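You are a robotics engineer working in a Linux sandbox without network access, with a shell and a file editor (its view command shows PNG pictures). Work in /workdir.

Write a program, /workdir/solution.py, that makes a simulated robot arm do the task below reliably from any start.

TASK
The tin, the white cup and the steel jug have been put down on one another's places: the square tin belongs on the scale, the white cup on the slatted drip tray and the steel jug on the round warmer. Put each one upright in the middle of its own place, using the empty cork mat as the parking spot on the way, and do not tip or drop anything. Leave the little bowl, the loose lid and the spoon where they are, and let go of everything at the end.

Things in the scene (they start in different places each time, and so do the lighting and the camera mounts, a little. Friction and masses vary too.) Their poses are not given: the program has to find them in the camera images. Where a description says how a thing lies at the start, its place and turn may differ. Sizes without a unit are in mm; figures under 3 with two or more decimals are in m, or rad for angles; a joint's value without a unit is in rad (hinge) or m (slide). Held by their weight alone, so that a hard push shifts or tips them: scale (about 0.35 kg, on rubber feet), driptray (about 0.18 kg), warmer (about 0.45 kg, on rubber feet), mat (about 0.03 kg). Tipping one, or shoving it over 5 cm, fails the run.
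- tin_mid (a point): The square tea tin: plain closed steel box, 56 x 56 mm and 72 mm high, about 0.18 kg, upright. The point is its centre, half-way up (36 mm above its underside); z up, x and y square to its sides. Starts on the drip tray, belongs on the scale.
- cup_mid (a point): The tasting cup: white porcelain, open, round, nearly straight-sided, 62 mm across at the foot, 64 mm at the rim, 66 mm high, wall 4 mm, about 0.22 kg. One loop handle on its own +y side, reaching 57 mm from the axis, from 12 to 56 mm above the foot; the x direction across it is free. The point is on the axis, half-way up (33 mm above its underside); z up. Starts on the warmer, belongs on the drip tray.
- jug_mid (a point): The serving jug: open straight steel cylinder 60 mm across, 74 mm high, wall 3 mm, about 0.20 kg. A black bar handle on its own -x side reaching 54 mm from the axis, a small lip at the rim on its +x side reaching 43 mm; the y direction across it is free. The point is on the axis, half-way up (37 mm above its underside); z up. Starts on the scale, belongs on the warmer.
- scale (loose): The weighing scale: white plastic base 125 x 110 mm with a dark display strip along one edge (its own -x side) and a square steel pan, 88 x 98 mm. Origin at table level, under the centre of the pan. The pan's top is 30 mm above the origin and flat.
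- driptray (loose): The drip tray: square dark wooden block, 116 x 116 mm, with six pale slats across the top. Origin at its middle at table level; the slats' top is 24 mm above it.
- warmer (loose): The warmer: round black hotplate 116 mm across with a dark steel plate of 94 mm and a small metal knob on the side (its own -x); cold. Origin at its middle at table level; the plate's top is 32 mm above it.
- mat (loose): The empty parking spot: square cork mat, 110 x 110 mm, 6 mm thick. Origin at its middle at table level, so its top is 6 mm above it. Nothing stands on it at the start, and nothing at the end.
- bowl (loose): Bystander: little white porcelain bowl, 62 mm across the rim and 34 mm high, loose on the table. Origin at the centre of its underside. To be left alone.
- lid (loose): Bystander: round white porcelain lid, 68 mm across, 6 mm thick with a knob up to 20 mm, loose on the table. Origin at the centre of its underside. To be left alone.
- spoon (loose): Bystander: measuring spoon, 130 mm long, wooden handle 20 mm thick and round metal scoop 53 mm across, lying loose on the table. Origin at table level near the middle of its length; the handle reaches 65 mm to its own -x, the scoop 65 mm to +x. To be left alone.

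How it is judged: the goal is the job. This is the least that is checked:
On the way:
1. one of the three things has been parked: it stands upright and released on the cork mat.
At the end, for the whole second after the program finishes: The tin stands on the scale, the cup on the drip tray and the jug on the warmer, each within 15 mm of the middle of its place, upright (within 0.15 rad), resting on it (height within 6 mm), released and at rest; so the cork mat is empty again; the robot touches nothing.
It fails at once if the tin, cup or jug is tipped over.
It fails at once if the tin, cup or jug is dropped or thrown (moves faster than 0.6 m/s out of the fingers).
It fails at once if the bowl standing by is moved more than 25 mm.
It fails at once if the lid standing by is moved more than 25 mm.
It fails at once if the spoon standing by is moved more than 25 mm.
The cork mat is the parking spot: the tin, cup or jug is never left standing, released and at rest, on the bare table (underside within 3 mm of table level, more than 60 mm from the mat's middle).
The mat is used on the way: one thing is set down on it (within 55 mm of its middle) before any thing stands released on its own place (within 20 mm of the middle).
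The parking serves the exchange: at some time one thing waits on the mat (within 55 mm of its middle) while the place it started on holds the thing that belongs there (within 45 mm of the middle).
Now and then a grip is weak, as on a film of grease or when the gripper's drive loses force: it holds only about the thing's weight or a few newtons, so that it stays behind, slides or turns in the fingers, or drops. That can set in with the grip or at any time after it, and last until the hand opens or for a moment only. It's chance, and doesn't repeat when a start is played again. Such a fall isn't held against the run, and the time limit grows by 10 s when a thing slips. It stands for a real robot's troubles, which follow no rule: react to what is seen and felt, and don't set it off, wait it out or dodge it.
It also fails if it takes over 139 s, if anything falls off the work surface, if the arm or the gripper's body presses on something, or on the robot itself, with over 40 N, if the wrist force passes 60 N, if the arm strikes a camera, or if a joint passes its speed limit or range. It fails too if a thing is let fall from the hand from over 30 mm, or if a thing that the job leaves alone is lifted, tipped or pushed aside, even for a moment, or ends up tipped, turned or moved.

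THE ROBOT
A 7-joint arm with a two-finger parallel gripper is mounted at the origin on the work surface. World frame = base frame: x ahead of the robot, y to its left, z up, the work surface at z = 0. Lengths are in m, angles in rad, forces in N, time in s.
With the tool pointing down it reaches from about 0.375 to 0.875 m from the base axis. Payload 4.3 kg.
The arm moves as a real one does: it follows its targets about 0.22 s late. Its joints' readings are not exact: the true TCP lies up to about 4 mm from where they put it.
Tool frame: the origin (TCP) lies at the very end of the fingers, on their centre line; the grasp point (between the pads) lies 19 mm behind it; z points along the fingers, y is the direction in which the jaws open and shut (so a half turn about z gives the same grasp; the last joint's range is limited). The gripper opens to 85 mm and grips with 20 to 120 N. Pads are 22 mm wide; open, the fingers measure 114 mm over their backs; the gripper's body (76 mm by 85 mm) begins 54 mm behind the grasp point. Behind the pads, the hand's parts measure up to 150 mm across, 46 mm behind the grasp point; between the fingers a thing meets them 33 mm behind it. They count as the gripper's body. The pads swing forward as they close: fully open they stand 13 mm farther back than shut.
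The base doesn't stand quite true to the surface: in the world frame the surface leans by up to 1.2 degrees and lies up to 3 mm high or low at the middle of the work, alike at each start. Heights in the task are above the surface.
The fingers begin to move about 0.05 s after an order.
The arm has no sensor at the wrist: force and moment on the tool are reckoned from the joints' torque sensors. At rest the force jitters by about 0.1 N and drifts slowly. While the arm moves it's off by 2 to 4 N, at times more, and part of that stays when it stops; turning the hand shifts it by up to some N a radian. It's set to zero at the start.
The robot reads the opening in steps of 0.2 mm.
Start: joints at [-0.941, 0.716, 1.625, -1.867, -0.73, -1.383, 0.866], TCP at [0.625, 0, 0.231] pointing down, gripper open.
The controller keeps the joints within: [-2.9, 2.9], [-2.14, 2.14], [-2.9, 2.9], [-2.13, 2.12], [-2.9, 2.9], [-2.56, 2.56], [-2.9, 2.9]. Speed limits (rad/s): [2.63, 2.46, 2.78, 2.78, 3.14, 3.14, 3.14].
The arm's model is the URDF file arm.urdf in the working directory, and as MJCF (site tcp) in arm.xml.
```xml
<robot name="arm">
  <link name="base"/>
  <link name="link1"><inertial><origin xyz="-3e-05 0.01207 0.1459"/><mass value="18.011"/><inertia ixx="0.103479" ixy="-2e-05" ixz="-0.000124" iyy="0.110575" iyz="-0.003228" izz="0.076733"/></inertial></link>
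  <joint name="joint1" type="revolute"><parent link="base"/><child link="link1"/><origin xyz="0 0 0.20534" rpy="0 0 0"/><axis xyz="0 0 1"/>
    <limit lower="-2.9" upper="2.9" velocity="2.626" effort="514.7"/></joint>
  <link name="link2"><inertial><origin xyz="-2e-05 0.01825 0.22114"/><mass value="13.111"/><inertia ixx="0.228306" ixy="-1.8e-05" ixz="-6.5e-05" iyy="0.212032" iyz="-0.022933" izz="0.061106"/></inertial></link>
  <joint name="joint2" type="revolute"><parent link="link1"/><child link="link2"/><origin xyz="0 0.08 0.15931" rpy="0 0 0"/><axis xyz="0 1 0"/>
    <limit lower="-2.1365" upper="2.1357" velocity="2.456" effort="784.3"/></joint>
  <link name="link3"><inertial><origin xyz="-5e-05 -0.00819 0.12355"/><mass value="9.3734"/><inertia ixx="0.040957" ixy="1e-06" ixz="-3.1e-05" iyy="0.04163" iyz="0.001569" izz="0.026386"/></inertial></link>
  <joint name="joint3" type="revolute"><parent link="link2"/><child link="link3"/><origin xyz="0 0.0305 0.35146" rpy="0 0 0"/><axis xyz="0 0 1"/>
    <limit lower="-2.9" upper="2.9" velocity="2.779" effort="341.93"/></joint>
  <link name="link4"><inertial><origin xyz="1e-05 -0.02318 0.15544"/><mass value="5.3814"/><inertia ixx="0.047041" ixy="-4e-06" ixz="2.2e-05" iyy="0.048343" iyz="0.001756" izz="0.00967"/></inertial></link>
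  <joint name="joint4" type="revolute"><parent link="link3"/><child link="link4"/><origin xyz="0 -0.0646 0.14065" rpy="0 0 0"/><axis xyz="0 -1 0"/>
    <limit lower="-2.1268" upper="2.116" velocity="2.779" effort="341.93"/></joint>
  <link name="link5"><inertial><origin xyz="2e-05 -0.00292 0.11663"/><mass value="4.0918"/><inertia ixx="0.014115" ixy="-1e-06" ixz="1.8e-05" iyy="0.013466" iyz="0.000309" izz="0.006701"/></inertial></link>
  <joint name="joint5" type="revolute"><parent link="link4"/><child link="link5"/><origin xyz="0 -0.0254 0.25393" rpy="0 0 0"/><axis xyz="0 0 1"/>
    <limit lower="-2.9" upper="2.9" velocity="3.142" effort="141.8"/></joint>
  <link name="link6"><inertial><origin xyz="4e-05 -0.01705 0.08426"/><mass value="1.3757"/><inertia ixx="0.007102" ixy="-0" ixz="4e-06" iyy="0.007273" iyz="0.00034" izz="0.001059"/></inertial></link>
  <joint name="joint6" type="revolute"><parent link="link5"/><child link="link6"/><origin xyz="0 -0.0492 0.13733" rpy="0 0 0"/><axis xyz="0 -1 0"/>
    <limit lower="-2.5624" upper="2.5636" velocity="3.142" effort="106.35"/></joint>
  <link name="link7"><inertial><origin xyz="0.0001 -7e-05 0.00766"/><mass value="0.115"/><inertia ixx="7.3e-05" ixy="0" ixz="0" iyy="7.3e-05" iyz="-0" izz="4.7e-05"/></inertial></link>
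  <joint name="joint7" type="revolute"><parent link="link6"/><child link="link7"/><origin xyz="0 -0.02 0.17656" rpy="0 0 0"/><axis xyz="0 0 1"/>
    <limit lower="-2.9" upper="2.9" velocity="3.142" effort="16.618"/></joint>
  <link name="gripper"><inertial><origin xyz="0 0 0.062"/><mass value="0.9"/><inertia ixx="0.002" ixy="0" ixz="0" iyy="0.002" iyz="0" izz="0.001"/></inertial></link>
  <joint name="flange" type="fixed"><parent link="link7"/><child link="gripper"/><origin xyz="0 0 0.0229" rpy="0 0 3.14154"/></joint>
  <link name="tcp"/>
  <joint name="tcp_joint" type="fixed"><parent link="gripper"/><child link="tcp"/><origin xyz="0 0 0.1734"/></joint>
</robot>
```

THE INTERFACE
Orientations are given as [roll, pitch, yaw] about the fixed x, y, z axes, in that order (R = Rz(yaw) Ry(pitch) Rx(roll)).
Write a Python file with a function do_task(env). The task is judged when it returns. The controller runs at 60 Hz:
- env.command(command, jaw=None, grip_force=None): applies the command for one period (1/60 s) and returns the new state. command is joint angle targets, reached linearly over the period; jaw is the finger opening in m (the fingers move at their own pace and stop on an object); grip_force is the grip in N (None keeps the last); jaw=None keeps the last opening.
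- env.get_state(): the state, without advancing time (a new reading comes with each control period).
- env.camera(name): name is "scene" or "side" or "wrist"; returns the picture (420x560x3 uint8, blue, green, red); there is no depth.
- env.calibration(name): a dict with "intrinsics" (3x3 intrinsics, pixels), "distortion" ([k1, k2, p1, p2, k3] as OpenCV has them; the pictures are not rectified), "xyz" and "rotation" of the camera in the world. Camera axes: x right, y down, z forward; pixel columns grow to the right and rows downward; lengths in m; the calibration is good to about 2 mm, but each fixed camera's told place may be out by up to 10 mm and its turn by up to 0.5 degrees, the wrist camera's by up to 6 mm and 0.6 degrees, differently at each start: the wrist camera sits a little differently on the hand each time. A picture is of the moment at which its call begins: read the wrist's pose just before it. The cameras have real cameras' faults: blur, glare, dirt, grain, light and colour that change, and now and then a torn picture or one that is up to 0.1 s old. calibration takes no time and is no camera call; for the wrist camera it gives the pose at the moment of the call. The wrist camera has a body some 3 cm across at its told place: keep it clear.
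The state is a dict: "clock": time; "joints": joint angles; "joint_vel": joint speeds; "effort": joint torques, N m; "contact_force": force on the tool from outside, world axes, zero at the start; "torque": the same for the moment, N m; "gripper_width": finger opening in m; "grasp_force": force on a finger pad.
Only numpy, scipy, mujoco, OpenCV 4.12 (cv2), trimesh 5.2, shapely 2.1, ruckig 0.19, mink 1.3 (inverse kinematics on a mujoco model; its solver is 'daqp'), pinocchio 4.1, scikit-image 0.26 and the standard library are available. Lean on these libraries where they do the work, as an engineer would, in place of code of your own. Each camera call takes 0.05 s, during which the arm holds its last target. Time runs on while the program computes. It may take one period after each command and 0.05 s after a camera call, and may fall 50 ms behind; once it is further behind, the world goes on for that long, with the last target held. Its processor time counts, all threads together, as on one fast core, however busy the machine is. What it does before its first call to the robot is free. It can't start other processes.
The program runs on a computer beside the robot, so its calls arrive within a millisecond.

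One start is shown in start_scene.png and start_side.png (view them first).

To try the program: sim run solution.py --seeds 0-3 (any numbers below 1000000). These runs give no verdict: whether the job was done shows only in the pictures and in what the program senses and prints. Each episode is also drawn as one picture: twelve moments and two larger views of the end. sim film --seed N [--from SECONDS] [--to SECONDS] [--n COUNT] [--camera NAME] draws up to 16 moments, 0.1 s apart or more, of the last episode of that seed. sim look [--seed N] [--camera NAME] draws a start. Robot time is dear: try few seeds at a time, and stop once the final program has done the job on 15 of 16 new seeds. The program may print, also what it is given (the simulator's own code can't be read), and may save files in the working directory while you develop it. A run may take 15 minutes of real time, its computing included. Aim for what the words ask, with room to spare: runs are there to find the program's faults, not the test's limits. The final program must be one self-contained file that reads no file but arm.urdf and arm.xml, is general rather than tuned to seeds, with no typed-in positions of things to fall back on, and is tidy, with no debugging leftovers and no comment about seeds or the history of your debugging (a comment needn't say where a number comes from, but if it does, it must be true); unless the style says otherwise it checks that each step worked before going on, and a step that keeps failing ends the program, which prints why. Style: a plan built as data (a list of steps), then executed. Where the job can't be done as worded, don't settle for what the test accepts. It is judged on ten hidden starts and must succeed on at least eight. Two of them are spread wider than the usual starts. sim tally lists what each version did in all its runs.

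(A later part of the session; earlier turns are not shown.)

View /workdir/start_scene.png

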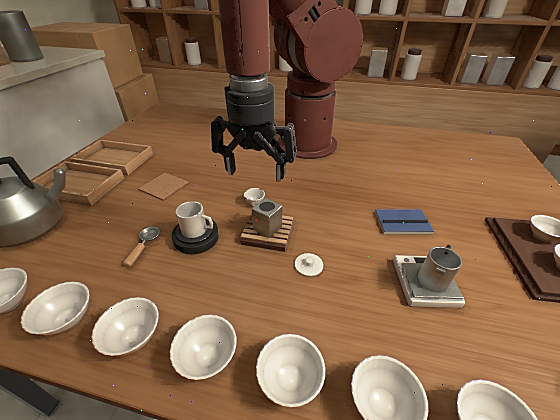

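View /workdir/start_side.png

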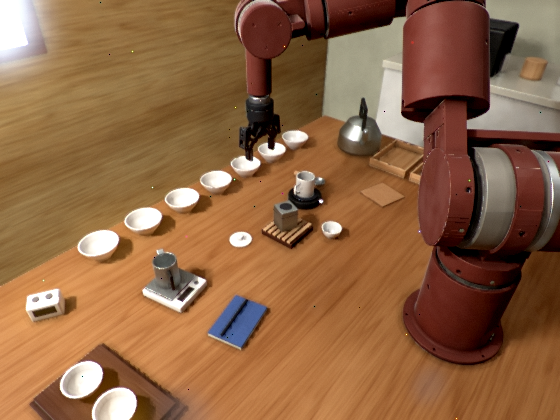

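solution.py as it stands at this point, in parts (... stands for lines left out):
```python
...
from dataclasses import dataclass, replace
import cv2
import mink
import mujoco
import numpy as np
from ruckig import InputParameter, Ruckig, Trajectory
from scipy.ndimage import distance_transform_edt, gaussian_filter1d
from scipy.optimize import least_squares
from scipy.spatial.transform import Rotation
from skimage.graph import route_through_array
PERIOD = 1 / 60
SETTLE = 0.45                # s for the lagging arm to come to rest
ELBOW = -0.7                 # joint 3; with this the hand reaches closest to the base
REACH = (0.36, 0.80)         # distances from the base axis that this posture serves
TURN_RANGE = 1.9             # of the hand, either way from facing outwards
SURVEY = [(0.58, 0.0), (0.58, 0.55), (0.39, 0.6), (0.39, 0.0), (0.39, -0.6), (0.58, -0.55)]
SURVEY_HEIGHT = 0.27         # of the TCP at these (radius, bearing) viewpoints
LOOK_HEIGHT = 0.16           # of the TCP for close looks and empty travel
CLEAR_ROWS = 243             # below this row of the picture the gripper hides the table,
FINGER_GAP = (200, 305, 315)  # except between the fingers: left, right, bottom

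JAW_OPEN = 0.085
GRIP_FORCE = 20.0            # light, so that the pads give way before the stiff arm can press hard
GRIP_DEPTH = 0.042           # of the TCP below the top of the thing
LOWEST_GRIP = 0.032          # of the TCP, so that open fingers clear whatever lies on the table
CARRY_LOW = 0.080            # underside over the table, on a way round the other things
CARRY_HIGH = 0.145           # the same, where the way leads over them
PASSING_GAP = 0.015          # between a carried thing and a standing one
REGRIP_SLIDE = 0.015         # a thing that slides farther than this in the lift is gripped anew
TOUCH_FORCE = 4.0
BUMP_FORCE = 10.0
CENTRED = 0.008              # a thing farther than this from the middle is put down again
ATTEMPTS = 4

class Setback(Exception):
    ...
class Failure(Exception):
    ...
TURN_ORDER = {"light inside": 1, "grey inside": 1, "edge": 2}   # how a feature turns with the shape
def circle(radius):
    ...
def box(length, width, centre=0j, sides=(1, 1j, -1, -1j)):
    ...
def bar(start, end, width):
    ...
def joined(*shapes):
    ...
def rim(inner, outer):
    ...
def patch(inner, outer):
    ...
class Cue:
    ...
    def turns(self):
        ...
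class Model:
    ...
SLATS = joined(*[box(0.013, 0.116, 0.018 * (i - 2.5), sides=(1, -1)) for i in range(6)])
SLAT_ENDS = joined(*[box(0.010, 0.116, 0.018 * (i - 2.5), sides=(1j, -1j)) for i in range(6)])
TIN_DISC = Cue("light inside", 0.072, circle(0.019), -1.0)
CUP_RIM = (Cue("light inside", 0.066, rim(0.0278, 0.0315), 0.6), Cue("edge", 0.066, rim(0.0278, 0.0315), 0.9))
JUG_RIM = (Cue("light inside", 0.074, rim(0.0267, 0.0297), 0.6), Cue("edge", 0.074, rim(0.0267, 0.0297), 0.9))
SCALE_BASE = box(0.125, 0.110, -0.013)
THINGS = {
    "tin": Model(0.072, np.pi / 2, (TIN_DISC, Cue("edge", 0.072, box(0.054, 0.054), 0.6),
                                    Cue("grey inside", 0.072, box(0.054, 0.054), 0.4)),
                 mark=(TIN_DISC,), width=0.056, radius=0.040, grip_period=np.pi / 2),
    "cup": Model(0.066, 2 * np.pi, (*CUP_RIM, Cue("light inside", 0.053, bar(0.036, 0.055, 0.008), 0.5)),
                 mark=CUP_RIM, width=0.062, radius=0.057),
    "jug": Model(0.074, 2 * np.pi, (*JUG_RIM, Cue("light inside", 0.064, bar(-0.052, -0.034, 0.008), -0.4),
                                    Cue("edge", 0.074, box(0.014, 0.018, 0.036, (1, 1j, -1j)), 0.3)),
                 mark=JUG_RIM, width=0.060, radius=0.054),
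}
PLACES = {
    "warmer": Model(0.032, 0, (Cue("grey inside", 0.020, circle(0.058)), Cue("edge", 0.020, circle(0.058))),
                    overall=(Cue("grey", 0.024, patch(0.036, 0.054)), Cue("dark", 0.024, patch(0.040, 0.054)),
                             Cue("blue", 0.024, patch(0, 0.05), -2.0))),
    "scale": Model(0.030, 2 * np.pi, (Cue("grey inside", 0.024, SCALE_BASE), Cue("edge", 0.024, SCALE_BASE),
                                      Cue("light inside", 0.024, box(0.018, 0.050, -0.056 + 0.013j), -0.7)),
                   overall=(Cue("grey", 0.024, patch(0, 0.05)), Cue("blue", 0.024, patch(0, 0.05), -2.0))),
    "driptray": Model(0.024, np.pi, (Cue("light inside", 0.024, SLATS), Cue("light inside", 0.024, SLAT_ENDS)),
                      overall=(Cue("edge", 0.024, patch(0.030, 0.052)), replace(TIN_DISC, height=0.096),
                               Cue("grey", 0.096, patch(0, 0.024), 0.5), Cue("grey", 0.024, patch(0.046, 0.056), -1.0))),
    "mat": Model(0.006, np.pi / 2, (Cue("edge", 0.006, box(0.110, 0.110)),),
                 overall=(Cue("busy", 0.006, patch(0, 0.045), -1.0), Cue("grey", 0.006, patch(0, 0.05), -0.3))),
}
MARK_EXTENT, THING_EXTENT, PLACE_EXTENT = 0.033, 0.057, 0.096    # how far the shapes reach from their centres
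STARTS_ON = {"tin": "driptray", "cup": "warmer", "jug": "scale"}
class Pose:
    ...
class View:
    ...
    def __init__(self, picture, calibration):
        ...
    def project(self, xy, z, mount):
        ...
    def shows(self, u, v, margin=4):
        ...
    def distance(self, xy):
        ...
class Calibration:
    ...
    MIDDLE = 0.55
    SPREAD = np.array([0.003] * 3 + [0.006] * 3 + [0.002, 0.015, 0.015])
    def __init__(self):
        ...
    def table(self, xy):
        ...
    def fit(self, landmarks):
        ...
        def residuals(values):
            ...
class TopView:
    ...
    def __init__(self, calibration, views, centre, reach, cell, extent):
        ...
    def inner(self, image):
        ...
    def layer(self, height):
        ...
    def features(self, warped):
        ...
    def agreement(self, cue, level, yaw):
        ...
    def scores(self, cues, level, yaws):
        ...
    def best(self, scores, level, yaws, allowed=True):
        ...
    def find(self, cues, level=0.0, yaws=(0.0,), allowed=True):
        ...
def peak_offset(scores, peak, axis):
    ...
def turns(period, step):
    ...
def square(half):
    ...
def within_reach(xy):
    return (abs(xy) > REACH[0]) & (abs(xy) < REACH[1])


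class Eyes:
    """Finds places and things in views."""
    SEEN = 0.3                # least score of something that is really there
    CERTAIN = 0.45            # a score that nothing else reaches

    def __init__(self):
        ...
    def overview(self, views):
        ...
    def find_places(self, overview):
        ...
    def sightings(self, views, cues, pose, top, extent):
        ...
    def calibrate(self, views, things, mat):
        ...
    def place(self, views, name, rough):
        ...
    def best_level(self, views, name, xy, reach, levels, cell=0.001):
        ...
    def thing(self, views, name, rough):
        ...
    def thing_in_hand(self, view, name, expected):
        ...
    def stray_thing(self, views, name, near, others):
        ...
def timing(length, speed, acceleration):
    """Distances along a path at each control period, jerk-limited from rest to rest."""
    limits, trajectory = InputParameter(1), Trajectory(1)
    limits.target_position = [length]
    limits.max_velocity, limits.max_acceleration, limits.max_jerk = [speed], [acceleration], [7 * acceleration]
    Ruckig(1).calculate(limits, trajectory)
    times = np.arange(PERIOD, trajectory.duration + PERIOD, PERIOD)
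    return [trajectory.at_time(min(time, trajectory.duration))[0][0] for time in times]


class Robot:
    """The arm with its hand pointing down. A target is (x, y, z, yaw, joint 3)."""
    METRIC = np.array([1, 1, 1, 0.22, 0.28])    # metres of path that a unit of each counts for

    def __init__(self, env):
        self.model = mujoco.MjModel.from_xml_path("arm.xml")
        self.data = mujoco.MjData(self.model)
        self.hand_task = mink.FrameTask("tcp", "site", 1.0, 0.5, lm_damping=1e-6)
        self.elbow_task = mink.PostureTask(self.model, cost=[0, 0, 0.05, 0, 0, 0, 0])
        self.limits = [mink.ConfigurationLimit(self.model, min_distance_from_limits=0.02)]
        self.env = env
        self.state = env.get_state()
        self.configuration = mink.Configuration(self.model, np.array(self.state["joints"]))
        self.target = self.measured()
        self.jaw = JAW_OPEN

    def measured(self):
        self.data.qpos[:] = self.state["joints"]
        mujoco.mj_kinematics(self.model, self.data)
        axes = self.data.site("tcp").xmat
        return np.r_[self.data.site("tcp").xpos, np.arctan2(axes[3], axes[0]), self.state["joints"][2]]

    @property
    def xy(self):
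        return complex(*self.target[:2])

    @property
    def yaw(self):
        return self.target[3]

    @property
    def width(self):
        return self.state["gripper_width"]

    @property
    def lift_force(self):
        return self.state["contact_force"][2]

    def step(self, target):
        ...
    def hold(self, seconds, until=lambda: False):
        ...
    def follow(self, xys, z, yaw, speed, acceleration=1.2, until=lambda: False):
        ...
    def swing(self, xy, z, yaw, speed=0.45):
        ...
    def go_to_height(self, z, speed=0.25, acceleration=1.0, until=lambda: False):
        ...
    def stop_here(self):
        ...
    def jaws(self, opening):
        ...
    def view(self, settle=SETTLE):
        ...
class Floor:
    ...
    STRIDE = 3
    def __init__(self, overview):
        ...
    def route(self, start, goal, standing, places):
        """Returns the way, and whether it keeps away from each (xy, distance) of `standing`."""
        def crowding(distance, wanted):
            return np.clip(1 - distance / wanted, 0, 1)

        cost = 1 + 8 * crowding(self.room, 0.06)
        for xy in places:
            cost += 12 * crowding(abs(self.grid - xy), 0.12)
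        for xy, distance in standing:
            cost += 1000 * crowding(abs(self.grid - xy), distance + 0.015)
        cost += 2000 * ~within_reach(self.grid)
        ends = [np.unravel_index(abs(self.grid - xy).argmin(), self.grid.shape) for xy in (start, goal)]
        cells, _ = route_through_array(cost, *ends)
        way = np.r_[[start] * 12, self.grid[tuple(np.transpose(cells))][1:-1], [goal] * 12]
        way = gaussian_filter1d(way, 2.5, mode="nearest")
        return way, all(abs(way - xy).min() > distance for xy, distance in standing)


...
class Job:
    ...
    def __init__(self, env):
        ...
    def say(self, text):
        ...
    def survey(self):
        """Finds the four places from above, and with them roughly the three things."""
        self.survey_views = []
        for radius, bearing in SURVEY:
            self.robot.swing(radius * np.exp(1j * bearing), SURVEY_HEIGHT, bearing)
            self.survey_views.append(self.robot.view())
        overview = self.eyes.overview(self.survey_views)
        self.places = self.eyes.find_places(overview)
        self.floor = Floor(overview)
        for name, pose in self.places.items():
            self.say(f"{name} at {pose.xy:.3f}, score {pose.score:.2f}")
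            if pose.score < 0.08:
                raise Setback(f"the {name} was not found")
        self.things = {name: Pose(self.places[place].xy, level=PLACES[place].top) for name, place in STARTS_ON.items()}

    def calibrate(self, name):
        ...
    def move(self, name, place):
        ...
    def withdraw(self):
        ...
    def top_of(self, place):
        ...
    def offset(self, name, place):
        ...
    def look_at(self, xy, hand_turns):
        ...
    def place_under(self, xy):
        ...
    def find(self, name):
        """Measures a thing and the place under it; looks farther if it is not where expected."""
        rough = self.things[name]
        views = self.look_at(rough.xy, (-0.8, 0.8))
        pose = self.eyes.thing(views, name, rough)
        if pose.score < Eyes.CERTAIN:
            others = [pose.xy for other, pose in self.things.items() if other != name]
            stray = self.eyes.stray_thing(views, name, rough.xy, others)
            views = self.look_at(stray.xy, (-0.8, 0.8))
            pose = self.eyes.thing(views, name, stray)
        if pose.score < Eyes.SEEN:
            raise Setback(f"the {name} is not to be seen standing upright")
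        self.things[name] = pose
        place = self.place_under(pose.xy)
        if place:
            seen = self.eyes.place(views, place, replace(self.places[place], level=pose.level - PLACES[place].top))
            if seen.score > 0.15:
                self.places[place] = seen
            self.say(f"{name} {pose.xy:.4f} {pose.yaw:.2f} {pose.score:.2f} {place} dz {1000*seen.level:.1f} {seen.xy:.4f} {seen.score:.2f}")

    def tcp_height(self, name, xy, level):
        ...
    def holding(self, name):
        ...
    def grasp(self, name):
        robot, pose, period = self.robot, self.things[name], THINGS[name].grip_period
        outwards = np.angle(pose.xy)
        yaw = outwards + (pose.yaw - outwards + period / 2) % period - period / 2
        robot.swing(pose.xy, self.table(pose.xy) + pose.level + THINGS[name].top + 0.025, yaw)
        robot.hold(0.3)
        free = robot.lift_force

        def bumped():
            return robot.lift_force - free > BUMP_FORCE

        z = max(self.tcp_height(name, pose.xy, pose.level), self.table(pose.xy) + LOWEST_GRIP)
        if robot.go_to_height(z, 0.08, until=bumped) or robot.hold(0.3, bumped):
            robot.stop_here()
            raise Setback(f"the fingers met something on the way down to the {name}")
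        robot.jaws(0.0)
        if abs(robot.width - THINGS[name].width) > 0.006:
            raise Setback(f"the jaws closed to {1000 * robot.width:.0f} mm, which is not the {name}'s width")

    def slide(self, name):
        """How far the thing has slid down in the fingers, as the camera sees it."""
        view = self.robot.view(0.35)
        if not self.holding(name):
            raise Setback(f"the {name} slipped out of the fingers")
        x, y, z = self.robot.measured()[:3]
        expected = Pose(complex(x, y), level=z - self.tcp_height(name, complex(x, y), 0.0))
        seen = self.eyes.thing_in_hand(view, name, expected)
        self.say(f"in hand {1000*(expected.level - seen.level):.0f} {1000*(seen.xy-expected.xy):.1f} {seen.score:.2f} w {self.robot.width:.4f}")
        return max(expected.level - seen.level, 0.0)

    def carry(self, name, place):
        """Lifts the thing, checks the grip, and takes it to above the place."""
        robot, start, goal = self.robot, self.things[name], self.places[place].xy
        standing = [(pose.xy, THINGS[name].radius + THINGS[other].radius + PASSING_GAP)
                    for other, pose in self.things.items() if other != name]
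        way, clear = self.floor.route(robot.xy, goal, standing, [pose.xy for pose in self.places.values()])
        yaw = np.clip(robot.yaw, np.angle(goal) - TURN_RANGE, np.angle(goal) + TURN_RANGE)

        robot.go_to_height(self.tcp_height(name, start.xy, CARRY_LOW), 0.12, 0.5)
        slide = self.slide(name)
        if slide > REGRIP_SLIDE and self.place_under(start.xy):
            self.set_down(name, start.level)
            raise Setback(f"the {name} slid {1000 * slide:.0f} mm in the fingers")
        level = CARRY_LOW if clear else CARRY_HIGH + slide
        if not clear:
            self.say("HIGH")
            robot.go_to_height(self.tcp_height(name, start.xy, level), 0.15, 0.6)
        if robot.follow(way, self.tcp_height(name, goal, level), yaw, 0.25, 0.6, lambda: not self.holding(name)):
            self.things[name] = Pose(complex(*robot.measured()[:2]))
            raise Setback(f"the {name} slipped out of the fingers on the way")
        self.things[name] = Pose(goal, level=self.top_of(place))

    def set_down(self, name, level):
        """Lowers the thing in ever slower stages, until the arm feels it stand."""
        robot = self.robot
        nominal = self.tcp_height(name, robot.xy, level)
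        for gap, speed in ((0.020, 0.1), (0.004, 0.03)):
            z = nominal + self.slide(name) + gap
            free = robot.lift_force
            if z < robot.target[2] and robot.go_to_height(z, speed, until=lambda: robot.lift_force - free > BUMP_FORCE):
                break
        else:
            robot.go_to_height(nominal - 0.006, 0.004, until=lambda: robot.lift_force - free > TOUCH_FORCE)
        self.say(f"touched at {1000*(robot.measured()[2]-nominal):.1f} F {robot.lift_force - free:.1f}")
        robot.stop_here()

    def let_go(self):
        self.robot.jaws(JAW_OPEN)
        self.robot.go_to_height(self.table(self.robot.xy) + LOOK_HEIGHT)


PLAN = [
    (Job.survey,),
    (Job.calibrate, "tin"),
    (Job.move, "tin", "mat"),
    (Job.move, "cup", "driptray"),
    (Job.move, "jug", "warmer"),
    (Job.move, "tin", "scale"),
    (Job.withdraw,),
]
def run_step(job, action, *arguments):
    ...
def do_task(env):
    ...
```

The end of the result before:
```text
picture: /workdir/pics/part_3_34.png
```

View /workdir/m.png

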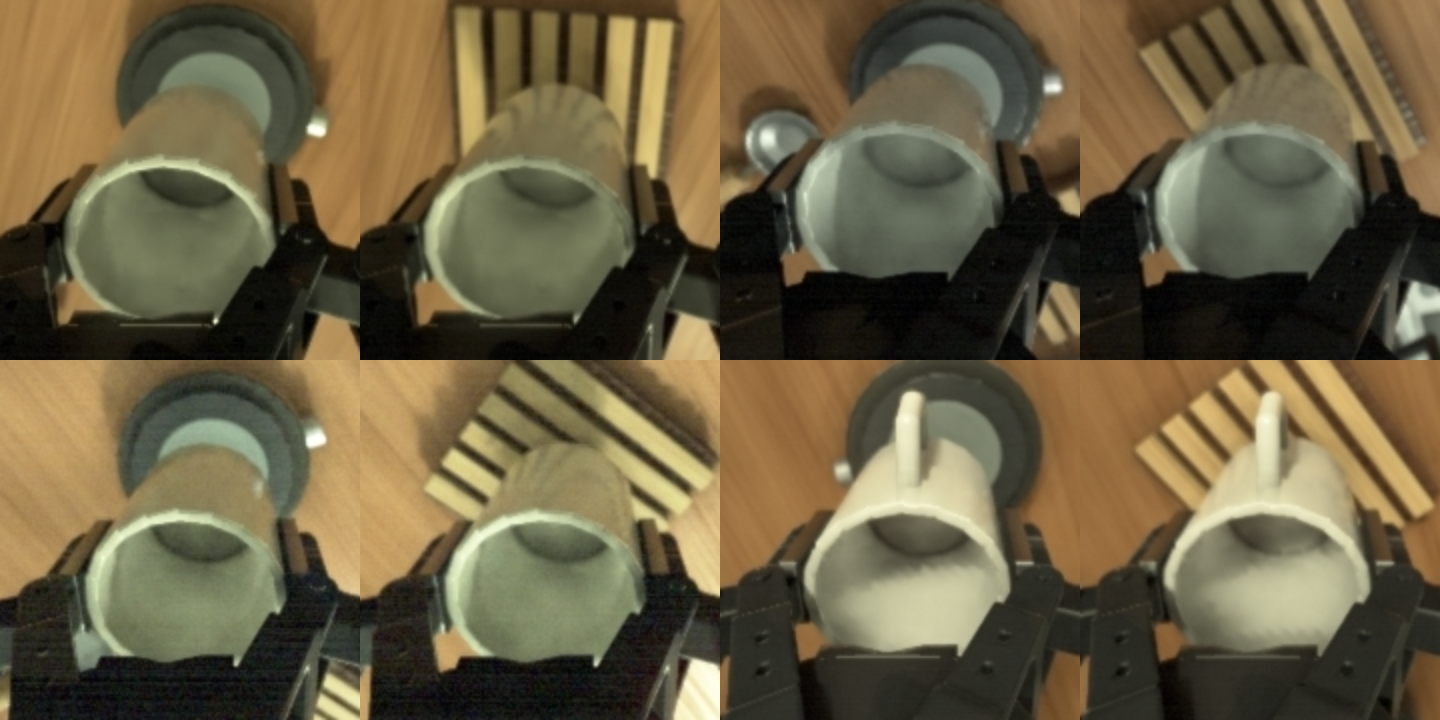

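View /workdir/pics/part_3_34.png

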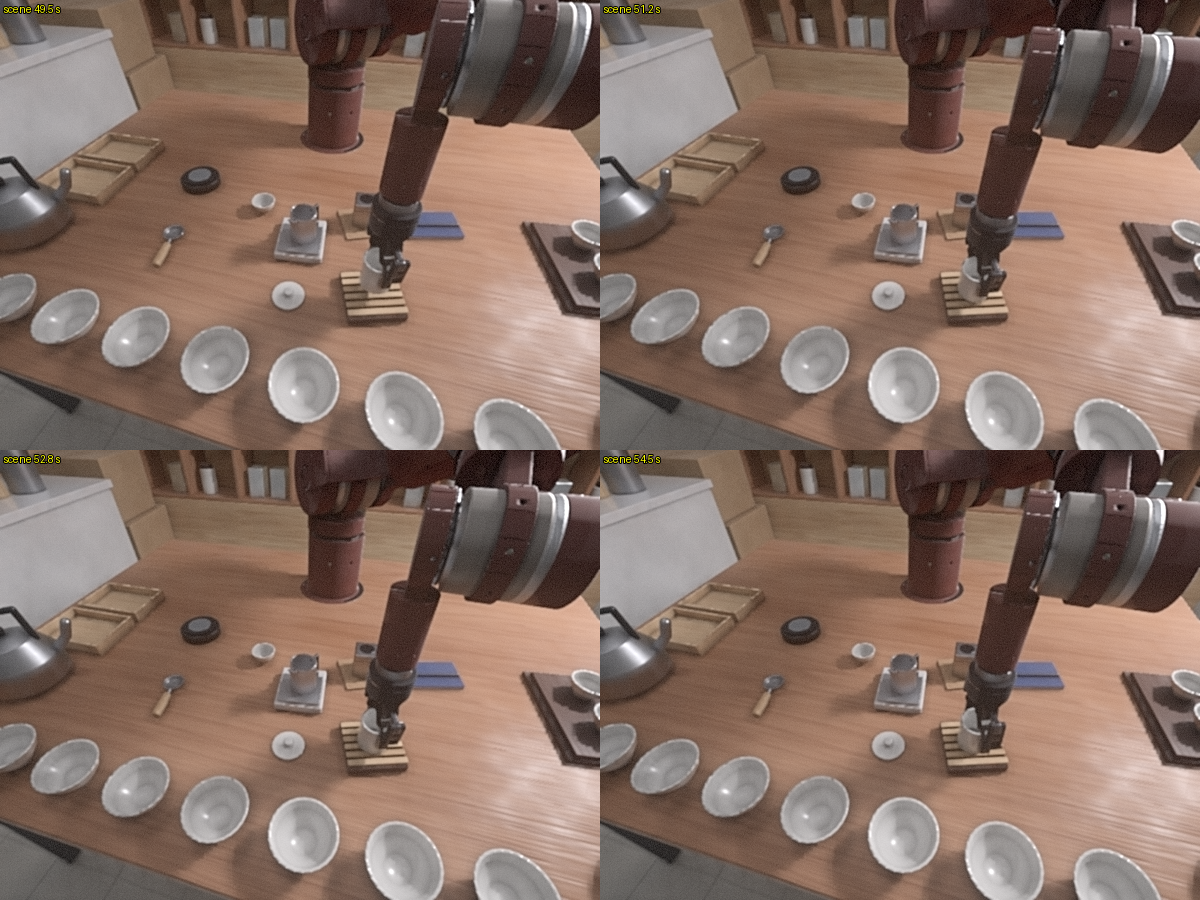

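```bash
cd /workdir; python - <<'E'
exec(open('ed.py').read())
import re
s=re.sub(r'\n *self\.say\(f"(in hand|touched|\{name\} \{pose\.xy:\.4f\}).*','',s)
rep('            self.say("HIGH")\n','')
rep("        cost += 2000 * ~within_reach(self.grid)\n","""        cost += 12 * crowding(REACH[1] - abs(self.grid), 0.06) + 2000 * ~within_reach(self.grid)
""")
rep("yaw, 0.25, 0.6, lambda","yaw, CARRY_SPEED, 0.6, lambda")
rep("PASSING_GAP = 0.015","CARRY_SPEED = 0.2\nPASSING_GAP = 0.015")
rep('''            self.say(f"{name} at {pose.xy:.3f}, score {pose.score:.2f}")
            if pose.score < 0.08:
                raise Setback(f"the {name} was not found")
''','''            if pose.score < Eyes.PLACE_SEEN:
                raise Setback(f"the {name} was not found")
            self.say(f"the {name} is at ({pose.xy.real:.3f}, {pose.xy.imag:.3f}), match {pose.score:.2f}")
''')
rep("if seen.score > 0.15:","if seen.score > Eyes.SEEN:")
rep('''    SEEN = 0.3                # least score of something that is really there
    CERTAIN = 0.45            # a score that nothing else reaches
''','''    PLACE_SEEN = 0.14         # least score accepted for a place in the overview
    SEEN = 0.3                # least score accepted in a closer match
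    CERTAIN = 0.45            # below this a thing is also looked for farther off
''')
span("    def set_down(","    def let_go",'''    def set_down(self, name, level):
        """Lowers the thing in ever slower stages, until the arm feels it stand."""
        robot = self.robot
        nominal = self.tcp_height(name, robot.xy, level)
        bumped = robot.force_guard(BUMP_FORCE)
        for gap, speed in ((0.020, 0.1), (0.004, 0.03)):
            z = min(nominal + self.slide(name) + gap, robot.target[2])
            if robot.go_to_height(z, speed, until=bumped) or robot.hold(0.25, bumped):
                break
        else:
            # A weak grip lets the thing slide back unfelt, so the stage also ends well past the expected height.
            robot.go_to_height(nominal - 0.006, 0.004, until=robot.force_guard(TOUCH_FORCE))
        robot.stop_here()

''')
rep("self.robot.view(0.35)","self.robot.view(0.3)")
span("        free = robot.lift_force\n\n        def bumped","        z = max(self.tcp","        bumped = robot.force_guard(BUMP_FORCE)\n")
rep('''    @property
    def lift_force(self):
        return self.state["contact_force"][2]
''','''    def force_guard(self, limit):
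        """A test for whether the upward force on the hand has grown by `limit` from now."""
        free = self.state["contact_force"][2]
        return lambda: self.state["contact_force"][2] - free > limit
''')
rep('''raise Setback(f"the {name} slipped out of the fingers")''','''raise Setback(f"the {name} is no longer in the fingers")''')
save()
E
cat solution.py; awk 'length>120' solution.py
```

```text
"""Puts the tin, the cup and the jug on their own places, by way of the cork mat.

Everything is found with the wrist camera: its pictures are warped to top views
and matched against outlines of the known shapes. The same sightings calibrate
the camera's mount and the lean of the table. PLAN, at the end, lists the steps.
"""
from dataclasses import dataclass, replace

import cv2
import mink
import mujoco
import numpy as np
from ruckig import InputParameter, Ruckig, Trajectory
from scipy.ndimage import distance_transform_edt, gaussian_filter1d
from scipy.optimize import least_squares
from scipy.spatial.transform import Rotation
from skimage.graph import route_through_array

PERIOD = 1 / 60
SETTLE = 0.45                # s for the lagging arm to come to rest
ELBOW = -0.7                 # joint 3; with this the hand reaches closest to the base
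REACH = (0.36, 0.80)         # distances from the base axis that this posture serves
TURN_RANGE = 1.9             # of the hand, either way from facing outwards
SURVEY = [(0.58, 0.0), (0.58, 0.55), (0.39, 0.6), (0.39, 0.0), (0.39, -0.6), (0.58, -0.55)]
SURVEY_HEIGHT = 0.27         # of the TCP at these (radius, bearing) viewpoints
LOOK_HEIGHT = 0.16           # of the TCP for close looks and empty travel
CLEAR_ROWS = 243             # below this row of the picture the gripper hides the table,
FINGER_GAP = (200, 305, 315)  # except between the fingers: left, right, bottom

JAW_OPEN = 0.085
GRIP_FORCE = 20.0            # light, so that the pads give way before the stiff arm can press hard
GRIP_DEPTH = 0.042           # of the TCP below the top of the thing
LOWEST_GRIP = 0.032          # of the TCP, so that open fingers clear whatever lies on the table
CARRY_LOW = 0.080            # underside over the table, on a way round the other things
CARRY_HIGH = 0.145           # the same, where the way leads over them
CARRY_SPEED = 0.2
PASSING_GAP = 0.015          # between a carried thing and a standing one
REGRIP_SLIDE = 0.015         # a thing that slides farther than this in the lift is gripped anew
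TOUCH_FORCE = 4.0
BUMP_FORCE = 10.0
CENTRED = 0.008              # a thing farther than this from the middle is put down again
ATTEMPTS = 4


class Setback(Exception):
    """A step went wrong in a way that another attempt may put right."""


class Failure(Exception):
    """The job cannot go on."""


# ---------------------------------------------------------------- what things look like
# Points and directions in the table plane are complex numbers, x + iy.

TURN_ORDER = {"light inside": 1, "grey inside": 1, "edge": 2}   # how a feature turns with the shape


def circle(radius):
    normals = np.exp(2j * np.pi * np.arange(72) / 72)
    return radius * normals, normals


def box(length, width, centre=0j, sides=(1, 1j, -1, -1j)):
    """Points and outward normals along a rectangle's sides."""
    along = np.linspace(-0.9, 0.9, 24)
    unit = np.concatenate([side * (1 + 1j * along) for side in sides])
    points = centre + (unit.real * length + 1j * unit.imag * width) / 2
    return points, np.repeat(np.array(sides, complex), len(along))


def bar(start, end, width):
    """The long sides of a bar that lies on the x axis."""
    return box(abs(end - start), width, (start + end) / 2, sides=(1j, -1j))


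def joined(*shapes):
    return tuple(np.concatenate(parts) for parts in zip(*shapes))


def rim(inner, outer):
    return joined(circle(outer), (circle(inner)[0], -circle(inner)[1]))


def patch(inner, outer):
    """Points that fill a ring, all with the direction of the x axis."""
    grid = np.arange(-outer, outer, 0.002) + 0.001
    points = (grid[:, None] + 1j * grid).ravel()
    points = points[(abs(points) >= inner) & (abs(points) <= outer)]
    return points, np.ones_like(points)


@dataclass(frozen=True)
class Cue:
    """A feature expected along a level shape; a negative weight expects its opposite."""
    feature: str
    height: float
    shape: tuple
    weight: float = 1.0

    @property
    def turns(self):
        """Whether turning the shape changes what is expected."""
        points, normals = self.shape
        return self.feature in TURN_ORDER and not np.allclose((points * normals.conj()).imag, 0)


@dataclass(frozen=True)
class Model:
    top: float                # height of the top surface
    period: float             # the turn after which it looks the same; 0 if round
    outline: tuple            # cues for the pose
    mark: tuple = ()          # cues for the centre of the top alone, whatever the turn
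    overall: tuple = ()       # cues that tell a place from all else on the table
    width: float = 0.0        # across the jaws, which close along the model's y axis
    radius: float = 0.0       # of all of it, handle included
    grip_period: float = np.pi


SLATS = joined(*[box(0.013, 0.116, 0.018 * (i - 2.5), sides=(1, -1)) for i in range(6)])
SLAT_ENDS = joined(*[box(0.010, 0.116, 0.018 * (i - 2.5), sides=(1j, -1j)) for i in range(6)])
TIN_DISC = Cue("light inside", 0.072, circle(0.019), -1.0)
CUP_RIM = (Cue("light inside", 0.066, rim(0.0278, 0.0315), 0.6), Cue("edge", 0.066, rim(0.0278, 0.0315), 0.9))
JUG_RIM = (Cue("light inside", 0.074, rim(0.0267, 0.0297), 0.6), Cue("edge", 0.074, rim(0.0267, 0.0297), 0.9))
SCALE_BASE = box(0.125, 0.110, -0.013)

THINGS = {
    "tin": Model(0.072, np.pi / 2, (TIN_DISC, Cue("edge", 0.072, box(0.054, 0.054), 0.6),
                                    Cue("grey inside", 0.072, box(0.054, 0.054), 0.4)),
                 mark=(TIN_DISC,), width=0.056, radius=0.040, grip_period=np.pi / 2),
    "cup": Model(0.066, 2 * np.pi, (*CUP_RIM, Cue("light inside", 0.053, bar(0.036, 0.055, 0.008), 0.5)),
                 mark=CUP_RIM, width=0.062, radius=0.057),
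    "jug": Model(0.074, 2 * np.pi, (*JUG_RIM, Cue("light inside", 0.064, bar(-0.052, -0.034, 0.008), -0.4),
                                    Cue("edge", 0.074, box(0.014, 0.018, 0.036, (1, 1j, -1j)), 0.3)),
                 mark=JUG_RIM, width=0.060, radius=0.054),
}
PLACES = {
    "warmer": Model(0.032, 0, (Cue("grey inside", 0.020, circle(0.058)), Cue("edge", 0.020, circle(0.058))),
                    overall=(Cue("grey", 0.024, patch(0.036, 0.054)), Cue("dark", 0.024, patch(0.040, 0.054)),
                             Cue("blue", 0.024, patch(0, 0.05), -2.0))),
    "scale": Model(0.030, 2 * np.pi, (Cue("grey inside", 0.024, SCALE_BASE), Cue("edge", 0.024, SCALE_BASE),
                                      Cue("light inside", 0.024, box(0.018, 0.050, -0.056 + 0.013j), -0.7)),
                   overall=(Cue("grey", 0.024, patch(0, 0.05)), Cue("blue", 0.024, patch(0, 0.05), -2.0))),
    "driptray": Model(0.024, np.pi, (Cue("light inside", 0.024, SLATS), Cue("light inside", 0.024, SLAT_ENDS)),
                      overall=(Cue("edge", 0.024, patch(0.030, 0.052)), replace(TIN_DISC, height=0.096),
                               Cue("grey", 0.096, patch(0, 0.024), 0.5), Cue("grey", 0.024, patch(0.046, 0.056), -1.0))),
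    "mat": Model(0.006, np.pi / 2, (Cue("edge", 0.006, box(0.110, 0.110)),),
                 overall=(Cue("busy", 0.006, patch(0, 0.045), -1.0), Cue("grey", 0.006, patch(0, 0.05), -0.3))),
}
MARK_EXTENT, THING_EXTENT, PLACE_EXTENT = 0.033, 0.057, 0.096    # how far the shapes reach from their centres
STARTS_ON = {"tin": "driptray", "cup": "warmer", "jug": "scale"}


# ---------------------------------------------------------------- seeing

@dataclass(frozen=True)
class Pose:
    xy: complex
    yaw: float = 0.0
    level: float = 0.0        # of the underside, above the table
    score: float = 0.0


class View:
    """One wrist picture, as log brightness and two log colour ratios relative to the table's."""

    def __init__(self, picture, calibration):
        self.intrinsics = np.asarray(calibration["intrinsics"])
        self.position = np.asarray(calibration["xyz"])
        self.rotation = Rotation.from_euler("xyz", calibration["rotation"]).as_matrix()
        picture = cv2.undistort(picture, self.intrinsics, np.asarray(calibration["distortion"]))
        blue, green, red = cv2.split(np.log(cv2.GaussianBlur(picture.astype(np.float32), (0, 0), 0.6) + 12))
        light = (blue + green + red) / 3
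        self.channels = cv2.merge([light, 2.5 * (red - blue), 2.5 * (green - light)])
        self.channels -= np.median(self.channels[:CLEAR_ROWS:4, ::4], axis=(0, 1))

    def project(self, xy, z, mount):
        """Pixels of world points, with the camera shifted and turned by `mount`."""
        rotation = self.rotation @ cv2.Rodrigues(mount[3:])[0]
        points = np.stack([np.real(xy), np.imag(xy), z], -1) - self.position - self.rotation @ mount[:3]
        pixels = points @ (rotation @ self.intrinsics.T)
        return pixels[..., :2] / np.maximum(pixels[..., 2:], 1e-3)

    def shows(self, u, v, margin=4):
        """Whether pixels lie in the picture and clear of the gripper."""
        left, right, bottom = FINGER_GAP
        in_gap = (u > left + margin) & (u < right - margin) & (v < bottom - margin)
        above = (u > margin) & (u < self.channels.shape[1] - margin) & (v < CLEAR_ROWS - margin)
        return (v > margin) & (above | in_gap)

    def distance(self, xy):
        return abs(xy - complex(*self.position[:2]))


class Calibration:
    """The wrist camera's mounting error and the table's plane, fitted to sightings of landmarks."""
    MIDDLE = 0.55
    SPREAD = np.array([0.003] * 3 + [0.006] * 3 + [0.002, 0.015, 0.015])

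    def __init__(self):
        self.mount = np.zeros(6)
        self.plane = np.zeros(3)

    def table(self, xy):
        return self.plane[0] + self.plane[1] * (np.real(xy) - self.MIDDLE) + self.plane[2] * np.imag(xy)

    def fit(self, landmarks):
        """Bundle adjustment. A landmark is (xy, height above the table, [(view, pixel), ...])."""
        def residuals(values):
            self.mount, self.plane = values[:6], values[6:9]
            errors = [values[:9] / self.SPREAD]
            for xy, (_, height, sightings) in zip(values[9::2] + 1j * values[10::2], landmarks):
                z = self.table(xy) + height
                errors += [(view.project(xy, z, self.mount) - pixel) / 0.8 for view, pixel in sightings]
            return np.concatenate(errors)

        start = np.r_[self.mount, self.plane, np.ravel([(xy.real, xy.imag) for xy, _, _ in landmarks])]
        result = least_squares(residuals, start, loss="soft_l1", x_scale=0.005, max_nfev=25, ftol=1e-4)
        return float(np.median(abs(residuals(result.x)[9:]))) * 0.8


class TopView:
    """Features of several views on level planes, and a search for shapes in them."""

    def __init__(self, calibration, views, centre, reach, cell, extent):
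        """Searches up to `reach` (x + iy) from `centre` for shapes that reach out by less than `extent`."""
        self.calibration, self.views, self.cell = calibration, views, cell
        self.pad = round(extent / cell) + 2
        nx, ny = (round(half / cell) + self.pad for half in (reach.real, reach.imag))
        self.grid = centre + cell * (np.arange(-nx, nx + 1)[:, None] + 1j * np.arange(-ny, ny + 1))
        self.centres = self.inner(self.grid)
        self.layers = {}

    def inner(self, image):
        return image[self.pad:-self.pad, self.pad:-self.pad]

    def layer(self, height):
        key = round(height, 4)
        if key not in self.layers:
            z = self.calibration.table(self.grid) + height
            sums, total = {}, 1e-6
            for view in self.views:
                u, v = cv2.split(view.project(self.grid, z, self.calibration.mount).astype(np.float32))
                weight = view.shows(u, v) / (1 + (view.distance(self.grid).astype(np.float32) / 0.15) ** 2) ** 2
                warped = cv2.remap(view.channels, u, v, cv2.INTER_LINEAR, borderMode=cv2.BORDER_REPLICATE)
                for name, feature in self.features(warped).items():
                    sums[name] = sums.get(name, 0) + weight * feature
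                total = total + weight
            self.layers[key] = {name: (value / total).astype(np.complex64) for name, value in sums.items()}
        return self.layers[key]

    def features(self, warped):
        """Each feature saturates near 1, so that glare and deep shadow count no more than a clean edge."""
        per_mm = 1 / (8000 * self.cell)
        slope = per_mm * (cv2.Sobel(warped, cv2.CV_32F, 0, 1) + 1j * cv2.Sobel(warped, cv2.CV_32F, 1, 0))
        light, warmth = slope[..., 0], slope[..., 1]
        squares = light ** 2 + warmth ** 2 + slope[..., 2] ** 2
        strength = abs(squares)
        coolness = -warped[..., 1] / 0.9
        return {
            "light inside": -light / (abs(light) + 0.03),
            "grey inside": warmth / (abs(warmth) + 0.05),
            "edge": squares / (strength + (0.02 if self.cell > 0.002 else 0.06) ** 2),
            "busy": strength / (strength + 0.03 ** 2),
            "grey": np.clip(coolness, 0, 1),
            "blue": np.clip(coolness - 2.0, 0, 1),
            "dark": np.clip(-2 * warped[..., 0], -1, 1),
        }

    def agreement(self, cue, level, yaw):
        """How well the cue is met, for every centre."""
        points, normals = cue.shape
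        turn = np.exp(1j * yaw)
        points = points * turn / self.cell
        cells = np.rint([points.real, points.imag]).astype(int)
        half = abs(cells).max()
        kernel = np.zeros((2 * half + 1,) * 2, np.complex64)
        np.add.at(kernel, tuple(cells + half), (normals * turn) ** TURN_ORDER.get(cue.feature, 0))
        cut = self.pad - half
        feature = self.layer(level + cue.height)[cue.feature][cut:-cut, cut:-cut]
        feature, kernel = (cv2.merge([part.real, part.imag]) for part in (feature, kernel))
        return cv2.matchTemplate(feature, kernel, cv2.TM_CCORR) * (cue.weight / len(points))

    def scores(self, cues, level, yaws):
        """For every yaw and centre; 1 if every cue is met in full."""
        steady = sum(self.agreement(cue, level, 0.0) for cue in cues if not cue.turns)
        turning = [cue for cue in cues if cue.turns]
        total = np.array([steady + sum(self.agreement(cue, level, yaw) for cue in turning) for yaw in yaws])
        return total / sum(abs(cue.weight) for cue in cues)

    def best(self, scores, level, yaws, allowed=True):
        scores = np.where(allowed, scores, -1.0)
        peak = np.unravel_index(scores.argmax(), scores.shape)
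        between = complex(peak_offset(scores, peak, 1), peak_offset(scores, peak, 2))
        return Pose(self.centres[peak[1:]] + self.cell * between, yaws[peak[0]], level, float(scores[peak]))

    def find(self, cues, level=0.0, yaws=(0.0,), allowed=True):
        return self.best(self.scores(cues, level, yaws), level, yaws, allowed)


def peak_offset(scores, peak, axis):
    """Where between its neighbours a maximum lies, by a parabola."""
    if not 0 < peak[axis] < scores.shape[axis] - 1:
        return 0.0
    step = np.eye(scores.ndim, dtype=int)[axis]
    before, at, after = (scores[tuple(peak + k * step)] for k in (-1, 0, 1))
< truncated lines 307-413 >
...Robot:
    """The arm with its hand pointing down. A target is (x, y, z, yaw, joint 3)."""
    METRIC = np.array([1, 1, 1, 0.22, 0.28])    # metres of path that a unit of each counts for

    def __init__(self, env):
        self.model = mujoco.MjModel.from_xml_path("arm.xml")
        self.data = mujoco.MjData(self.model)
        self.hand_task = mink.FrameTask("tcp", "site", 1.0, 0.5, lm_damping=1e-6)
        self.elbow_task = mink.PostureTask(self.model, cost=[0, 0, 0.05, 0, 0, 0, 0])
        self.limits = [mink.ConfigurationLimit(self.model, min_distance_from_limits=0.02)]
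        self.env = env
        self.state = env.get_state()
        self.configuration = mink.Configuration(self.model, np.array(self.state["joints"]))
        self.target = self.measured()
        self.jaw = JAW_OPEN

    def measured(self):
        self.data.qpos[:] = self.state["joints"]
        mujoco.mj_kinematics(self.model, self.data)
        axes = self.data.site("tcp").xmat
        return np.r_[self.data.site("tcp").xpos, np.arctan2(axes[3], axes[0]), self.state["joints"][2]]

    @property
    def xy(self):
        return complex(*self.target[:2])

    @property
    def yaw(self):
        return self.target[3]

    @property
    def width(self):
        return self.state["gripper_width"]

    def force_guard(self, limit):
        """A test for whether the upward force on the hand has grown by `limit` from now."""
        free = self.state["contact_force"][2]
        return lambda: self.state["contact_force"][2] - free > limit

    def step(self, target):
        down = mink.SO3.from_rpy_radians(np.pi, 0, target[3])
        self.hand_task.set_target(mink.SE3.from_rotation_and_translation(down, target[:3]))
        self.elbow_task.set_target(np.full(7, target[4]))
        for _ in range(2):
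            velocity = mink.solve_ik(self.configuration, [self.hand_task, self.elbow_task], PERIOD, "daqp",
                                     damping=1e-8, limits=self.limits)
            self.configuration.integrate_inplace(velocity, PERIOD)
        self.target = target
        self.state = self.env.command(self.configuration.q, jaw=self.jaw, grip_force=GRIP_FORCE)

    def hold(self, seconds, until=lambda: False):
        """Returns whether `until` came true."""
        for _ in range(round(seconds / PERIOD)):
            self.step(self.target)
            if until():
                return True
        return False

    def follow(self, xys, z, yaw, speed, acceleration=1.2, until=lambda: False):
        """Passes through `xys` while going evenly to `z` and `yaw`. Returns whether `until` cut it short."""
        path = np.linspace(self.target, np.r_[0, 0, z, yaw, ELBOW], len(xys))
        path[:, 0], path[:, 1] = np.real(xys), np.imag(xys)
        lengths = np.r_[0, np.cumsum(np.linalg.norm(np.diff(path, axis=0) * self.METRIC, axis=1))]
        for distance in timing(lengths[-1], speed, acceleration):
            self.step(np.array([np.interp(distance, lengths, column) for column in path.T]))
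            if until():
                return True
        return False

    def swing(self, xy, z, yaw, speed=0.45):
        """Goes there on an arc about the base, which never cuts inside the arm's reach."""
        self.follow(np.exp(np.linspace(np.log(self.xy), np.log(xy), 40)), z, yaw, speed)

    def go_to_height(self, z, speed=0.25, acceleration=1.0, until=lambda: False):
        return self.follow([self.xy, self.xy], z, self.yaw, speed, acceleration, until)

    def stop_here(self):
        """Takes back the lead that the target has over the lagging arm's height, and a little more."""
        self.target[2] = self.measured()[2] + 0.0005

    def jaws(self, opening):
        """Moves the fingers and waits for them to stop."""
        self.jaw = opening
        self.hold(0.15)
        for _ in range(20):
            before = self.width
            self.hold(0.1)
            if abs(self.width - before) < 0.0005:
                break

    def view(self, settle=SETTLE):
        self.hold(settle)
        calibration = self.env.calibration("wrist")
        return View(self.env.camera("wrist"), calibration)


class Floor:
    """Chooses ways over the table, round standing things and, where it can, clear of all else."""
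    STRIDE = 3

    def __init__(self, overview):
        layer = overview.layer(0.024)
        clutter = overview.inner((layer["grey"].real > 0.7) | (layer["busy"].real > 0.8))
        clutter = cv2.morphologyEx(clutter.astype(np.uint8), cv2.MORPH_OPEN, np.ones((3, 3)))
        every = np.s_[::self.STRIDE, ::self.STRIDE]
        self.grid = overview.centres[every]
        self.room = distance_transform_edt(clutter == 0, overview.cell)[every]

    def route(self, start, goal, standing, places):
        """Returns the way, and whether it keeps away from each (xy, distance) of `standing`."""
        def crowding(distance, wanted):
            return np.clip(1 - distance / wanted, 0, 1)

        cost = 1 + 8 * crowding(self.room, 0.06)
        for xy in places:
            cost += 12 * crowding(abs(self.grid - xy), 0.12)
        for xy, distance in standing:
            cost += 1000 * crowding(abs(self.grid - xy), distance + 0.015)
        cost += 12 * crowding(REACH[1] - abs(self.grid), 0.06) + 2000 * ~within_reach(self.grid)
        ends = [np.unravel_index(abs(self.grid - xy).argmin(), self.grid.shape) for xy in (start, goal)]
        cells, _ = route_through_array(cost, *ends)
        way = np.r_[[start] * 12, self.grid[tuple(np.transpose(cells))][1:-1], [goal] * 12]
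        way = gaussian_filter1d(way, 2.5, mode="nearest")
        return way, all(abs(way - xy).min() > distance for xy, distance in standing)


# ---------------------------------------------------------------- the job

class Job:
    """What is known about the scene, and the steps that a plan is made of."""

    def __init__(self, env):
        self.eyes = Eyes()
        self.robot = Robot(env)
        self.table = self.eyes.calibration.table
        self.survey_views = []
        self.floor = None
        self.places = {}
        self.things = {}

    def say(self, text):
        print(f"{self.robot.state['clock']:6.1f} s  {text}")

    def survey(self):
        """Finds the four places from above, and with them roughly the three things."""
        self.survey_views = []
        for radius, bearing in SURVEY:
            self.robot.swing(radius * np.exp(1j * bearing), SURVEY_HEIGHT, bearing)
            self.survey_views.append(self.robot.view())
        overview = self.eyes.overview(self.survey_views)
        self.places = self.eyes.find_places(overview)
        self.floor = Floor(overview)
        for name, pose in self.places.items():
            if pose.score < Eyes.PLACE_SEEN:
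                raise Setback(f"the {name} was not found")
            self.say(f"the {name} is at ({pose.xy.real:.3f}, {pose.xy.imag:.3f}), match {pose.score:.2f}")
        self.things = {name: Pose(self.places[place].xy, level=PLACES[place].top) for name, place in STARTS_ON.items()}

    def calibrate(self, name):
        """Turning the hand over a thing shows how the camera sits on it."""
        views = self.look_at(self.things[name].xy, (-1.4, 0.0, 1.4))
        error = self.eyes.calibrate(self.survey_views + views, self.things, self.places["mat"])
        self.say(f"calibrated to {error:.2f} px")
        if error > 1.5:
            raise Setback("the views do not agree with one another")
        self.places["mat"] = self.eyes.place(self.survey_views, "mat", self.places["mat"])

    def move(self, name, place):
        """Takes a thing from wherever it stands to the middle of a place."""
        self.find(name)
        if self.offset(name, place) > CENTRED:
            try:
                self.grasp(name)
                self.carry(name, place)
                self.set_down(name, self.top_of(place))
            finally:
                self.let_go()
            self.find(name)
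        offset = self.offset(name, place)
        if offset > CENTRED:
            raise Setback(f"the {name} stands {1000 * offset:.0f} mm from the middle of the {place}")
        self.say(f"the {name} stands on the {place}, {1000 * offset:.1f} mm from its middle")

    def withdraw(self):
        self.robot.go_to_height(SURVEY_HEIGHT)
        self.robot.hold(SETTLE)

    def top_of(self, place):
        return self.places[place].level + PLACES[place].top

    def offset(self, name, place):
        return abs(self.things[name].xy - self.places[place].xy)

    def look_at(self, xy, hand_turns):
        """Close views from above, with the hand turned by these angles from facing outwards."""
        if self.robot.yaw > np.angle(self.robot.xy):
            hand_turns = hand_turns[::-1]
        views = []
        for turn in hand_turns:
            self.robot.swing(xy, self.table(xy) + LOOK_HEIGHT, np.angle(xy) + turn)
            views.append(self.robot.view())
        return views

    def place_under(self, xy):
        name = min(self.places, key=lambda place: abs(self.places[place].xy - xy))
        return name if abs(self.places[name].xy - xy) < 0.06 else None

    def find(self, name):
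        """Measures a thing and the place under it; looks farther if it is not where expected."""
        rough = self.things[name]
        views = self.look_at(rough.xy, (-0.8, 0.8))
        pose = self.eyes.thing(views, name, rough)
        if pose.score < Eyes.CERTAIN:
            others = [pose.xy for other, pose in self.things.items() if other != name]
            stray = self.eyes.stray_thing(views, name, rough.xy, others)
            views = self.look_at(stray.xy, (-0.8, 0.8))
            pose = self.eyes.thing(views, name, stray)
        if pose.score < Eyes.SEEN:
            raise Setback(f"the {name} is not to be seen standing upright")
        self.things[name] = pose
        place = self.place_under(pose.xy)
        if place:
            seen = self.eyes.place(views, place, replace(self.places[place], level=pose.level - PLACES[place].top))
            if seen.score > Eyes.SEEN:
                self.places[place] = seen

    def tcp_height(self, name, xy, level):
        """Where the TCP is when it holds the thing with its underside at `level`."""
        return self.table(xy) + level + THINGS[name].top - GRIP_DEPTH

    def holding(self, name):
        return self.robot.width > THINGS[name].width - 0.006

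    def grasp(self, name):
        robot, pose, period = self.robot, self.things[name], THINGS[name].grip_period
        outwards = np.angle(pose.xy)
        yaw = outwards + (pose.yaw - outwards + period / 2) % period - period / 2
        robot.swing(pose.xy, self.table(pose.xy) + pose.level + THINGS[name].top + 0.025, yaw)
        robot.hold(0.3)
        bumped = robot.force_guard(BUMP_FORCE)
        z = max(self.tcp_height(name, pose.xy, pose.level), self.table(pose.xy) + LOWEST_GRIP)
        if robot.go_to_height(z, 0.08, until=bumped) or robot.hold(0.3, bumped):
            robot.stop_here()
            raise Setback(f"the fingers met something on the way down to the {name}")
        robot.jaws(0.0)
        if abs(robot.width - THINGS[name].width) > 0.006:
            raise Setback(f"the jaws closed to {1000 * robot.width:.0f} mm, which is not the {name}'s width")

    def slide(self, name):
        """How far the thing has slid down in the fingers, as the camera sees it."""
        view = self.robot.view(0.3)
        if not self.holding(name):
            raise Setback(f"the {name} is no longer in the fingers")
        x, y, z = self.robot.measured()[:3]
        expected = Pose(complex(x, y), level=z - self.tcp_height(name, complex(x, y), 0.0))
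        seen = self.eyes.thing_in_hand(view, name, expected)
        return max(expected.level - seen.level, 0.0)

    def carry(self, name, place):
        """Lifts the thing, checks the grip, and takes it to above the place."""
        robot, start, goal = self.robot, self.things[name], self.places[place].xy
        standing = [(pose.xy, THINGS[name].radius + THINGS[other].radius + PASSING_GAP)
                    for other, pose in self.things.items() if other != name]
        way, clear = self.floor.route(robot.xy, goal, standing, [pose.xy for pose in self.places.values()])
        yaw = np.clip(robot.yaw, np.angle(goal) - TURN_RANGE, np.angle(goal) + TURN_RANGE)

        robot.go_to_height(self.tcp_height(name, start.xy, CARRY_LOW), 0.12, 0.5)
        slide = self.slide(name)
        if slide > REGRIP_SLIDE and self.place_under(start.xy):
            self.set_down(name, start.level)
            raise Setback(f"the {name} slid {1000 * slide:.0f} mm in the fingers")
        level = CARRY_LOW if clear else CARRY_HIGH + slide
        if not clear:
            robot.go_to_height(self.tcp_height(name, start.xy, level), 0.15, 0.6)
        if robot.follow(way, self.tcp_height(name, goal, level), yaw, CARRY_SPEED, 0.6, lambda: not self.holding(name)):
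            self.things[name] = Pose(complex(*robot.measured()[:2]))
            raise Setback(f"the {name} slipped out of the fingers on the way")
        self.things[name] = Pose(goal, level=self.top_of(place))

    def set_down(self, name, level):
        """Lowers the thing in ever slower stages, until the arm feels it stand."""
        robot = self.robot
        nominal = self.tcp_height(name, robot.xy, level)
        bumped = robot.force_guard(BUMP_FORCE)
        for gap, speed in ((0.020, 0.1), (0.004, 0.03)):
            z = min(nominal + self.slide(name) + gap, robot.target[2])
            if robot.go_to_height(z, speed, until=bumped) or robot.hold(0.25, bumped):
                break
        else:
            # A weak grip lets the thing slide back unfelt, so the stage also ends well past the expected height.
            robot.go_to_height(nominal - 0.006, 0.004, until=robot.force_guard(TOUCH_FORCE))
        robot.stop_here()

    def let_go(self):
        self.robot.jaws(JAW_OPEN)
        self.robot.go_to_height(self.table(self.robot.xy) + LOOK_HEIGHT)


PLAN = [
    (Job.survey,),
    (Job.calibrate, "tin"),
    (Job.move, "tin", "mat"),
    (Job.move, "cup", "driptray"),
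    (Job.move, "jug", "warmer"),
    (Job.move, "tin", "scale"),
    (Job.withdraw,),
]


def run_step(job, action, *arguments):
    title = " ".join((action.__name__, *arguments))
    for attempt in range(1, ATTEMPTS + 1):
        try:
            return action(job, *arguments)
        except Setback as setback:
            reason = setback
            job.say(f"{title}, attempt {attempt}: {reason}")
    raise Failure(f"'{title}' failed {ATTEMPTS} times, last because {reason}")


def do_task(env):
    job = Job(env)
    try:
        for step in PLAN:
            run_step(job, *step)
        job.say("done")
    except Failure as failure:
        job.say(f"giving up: {failure}")
                               Cue("grey", 0.096, patch(0, 0.024), 0.5), Cue("grey", 0.024, patch(0.046, 0.056), -1.0))),
```

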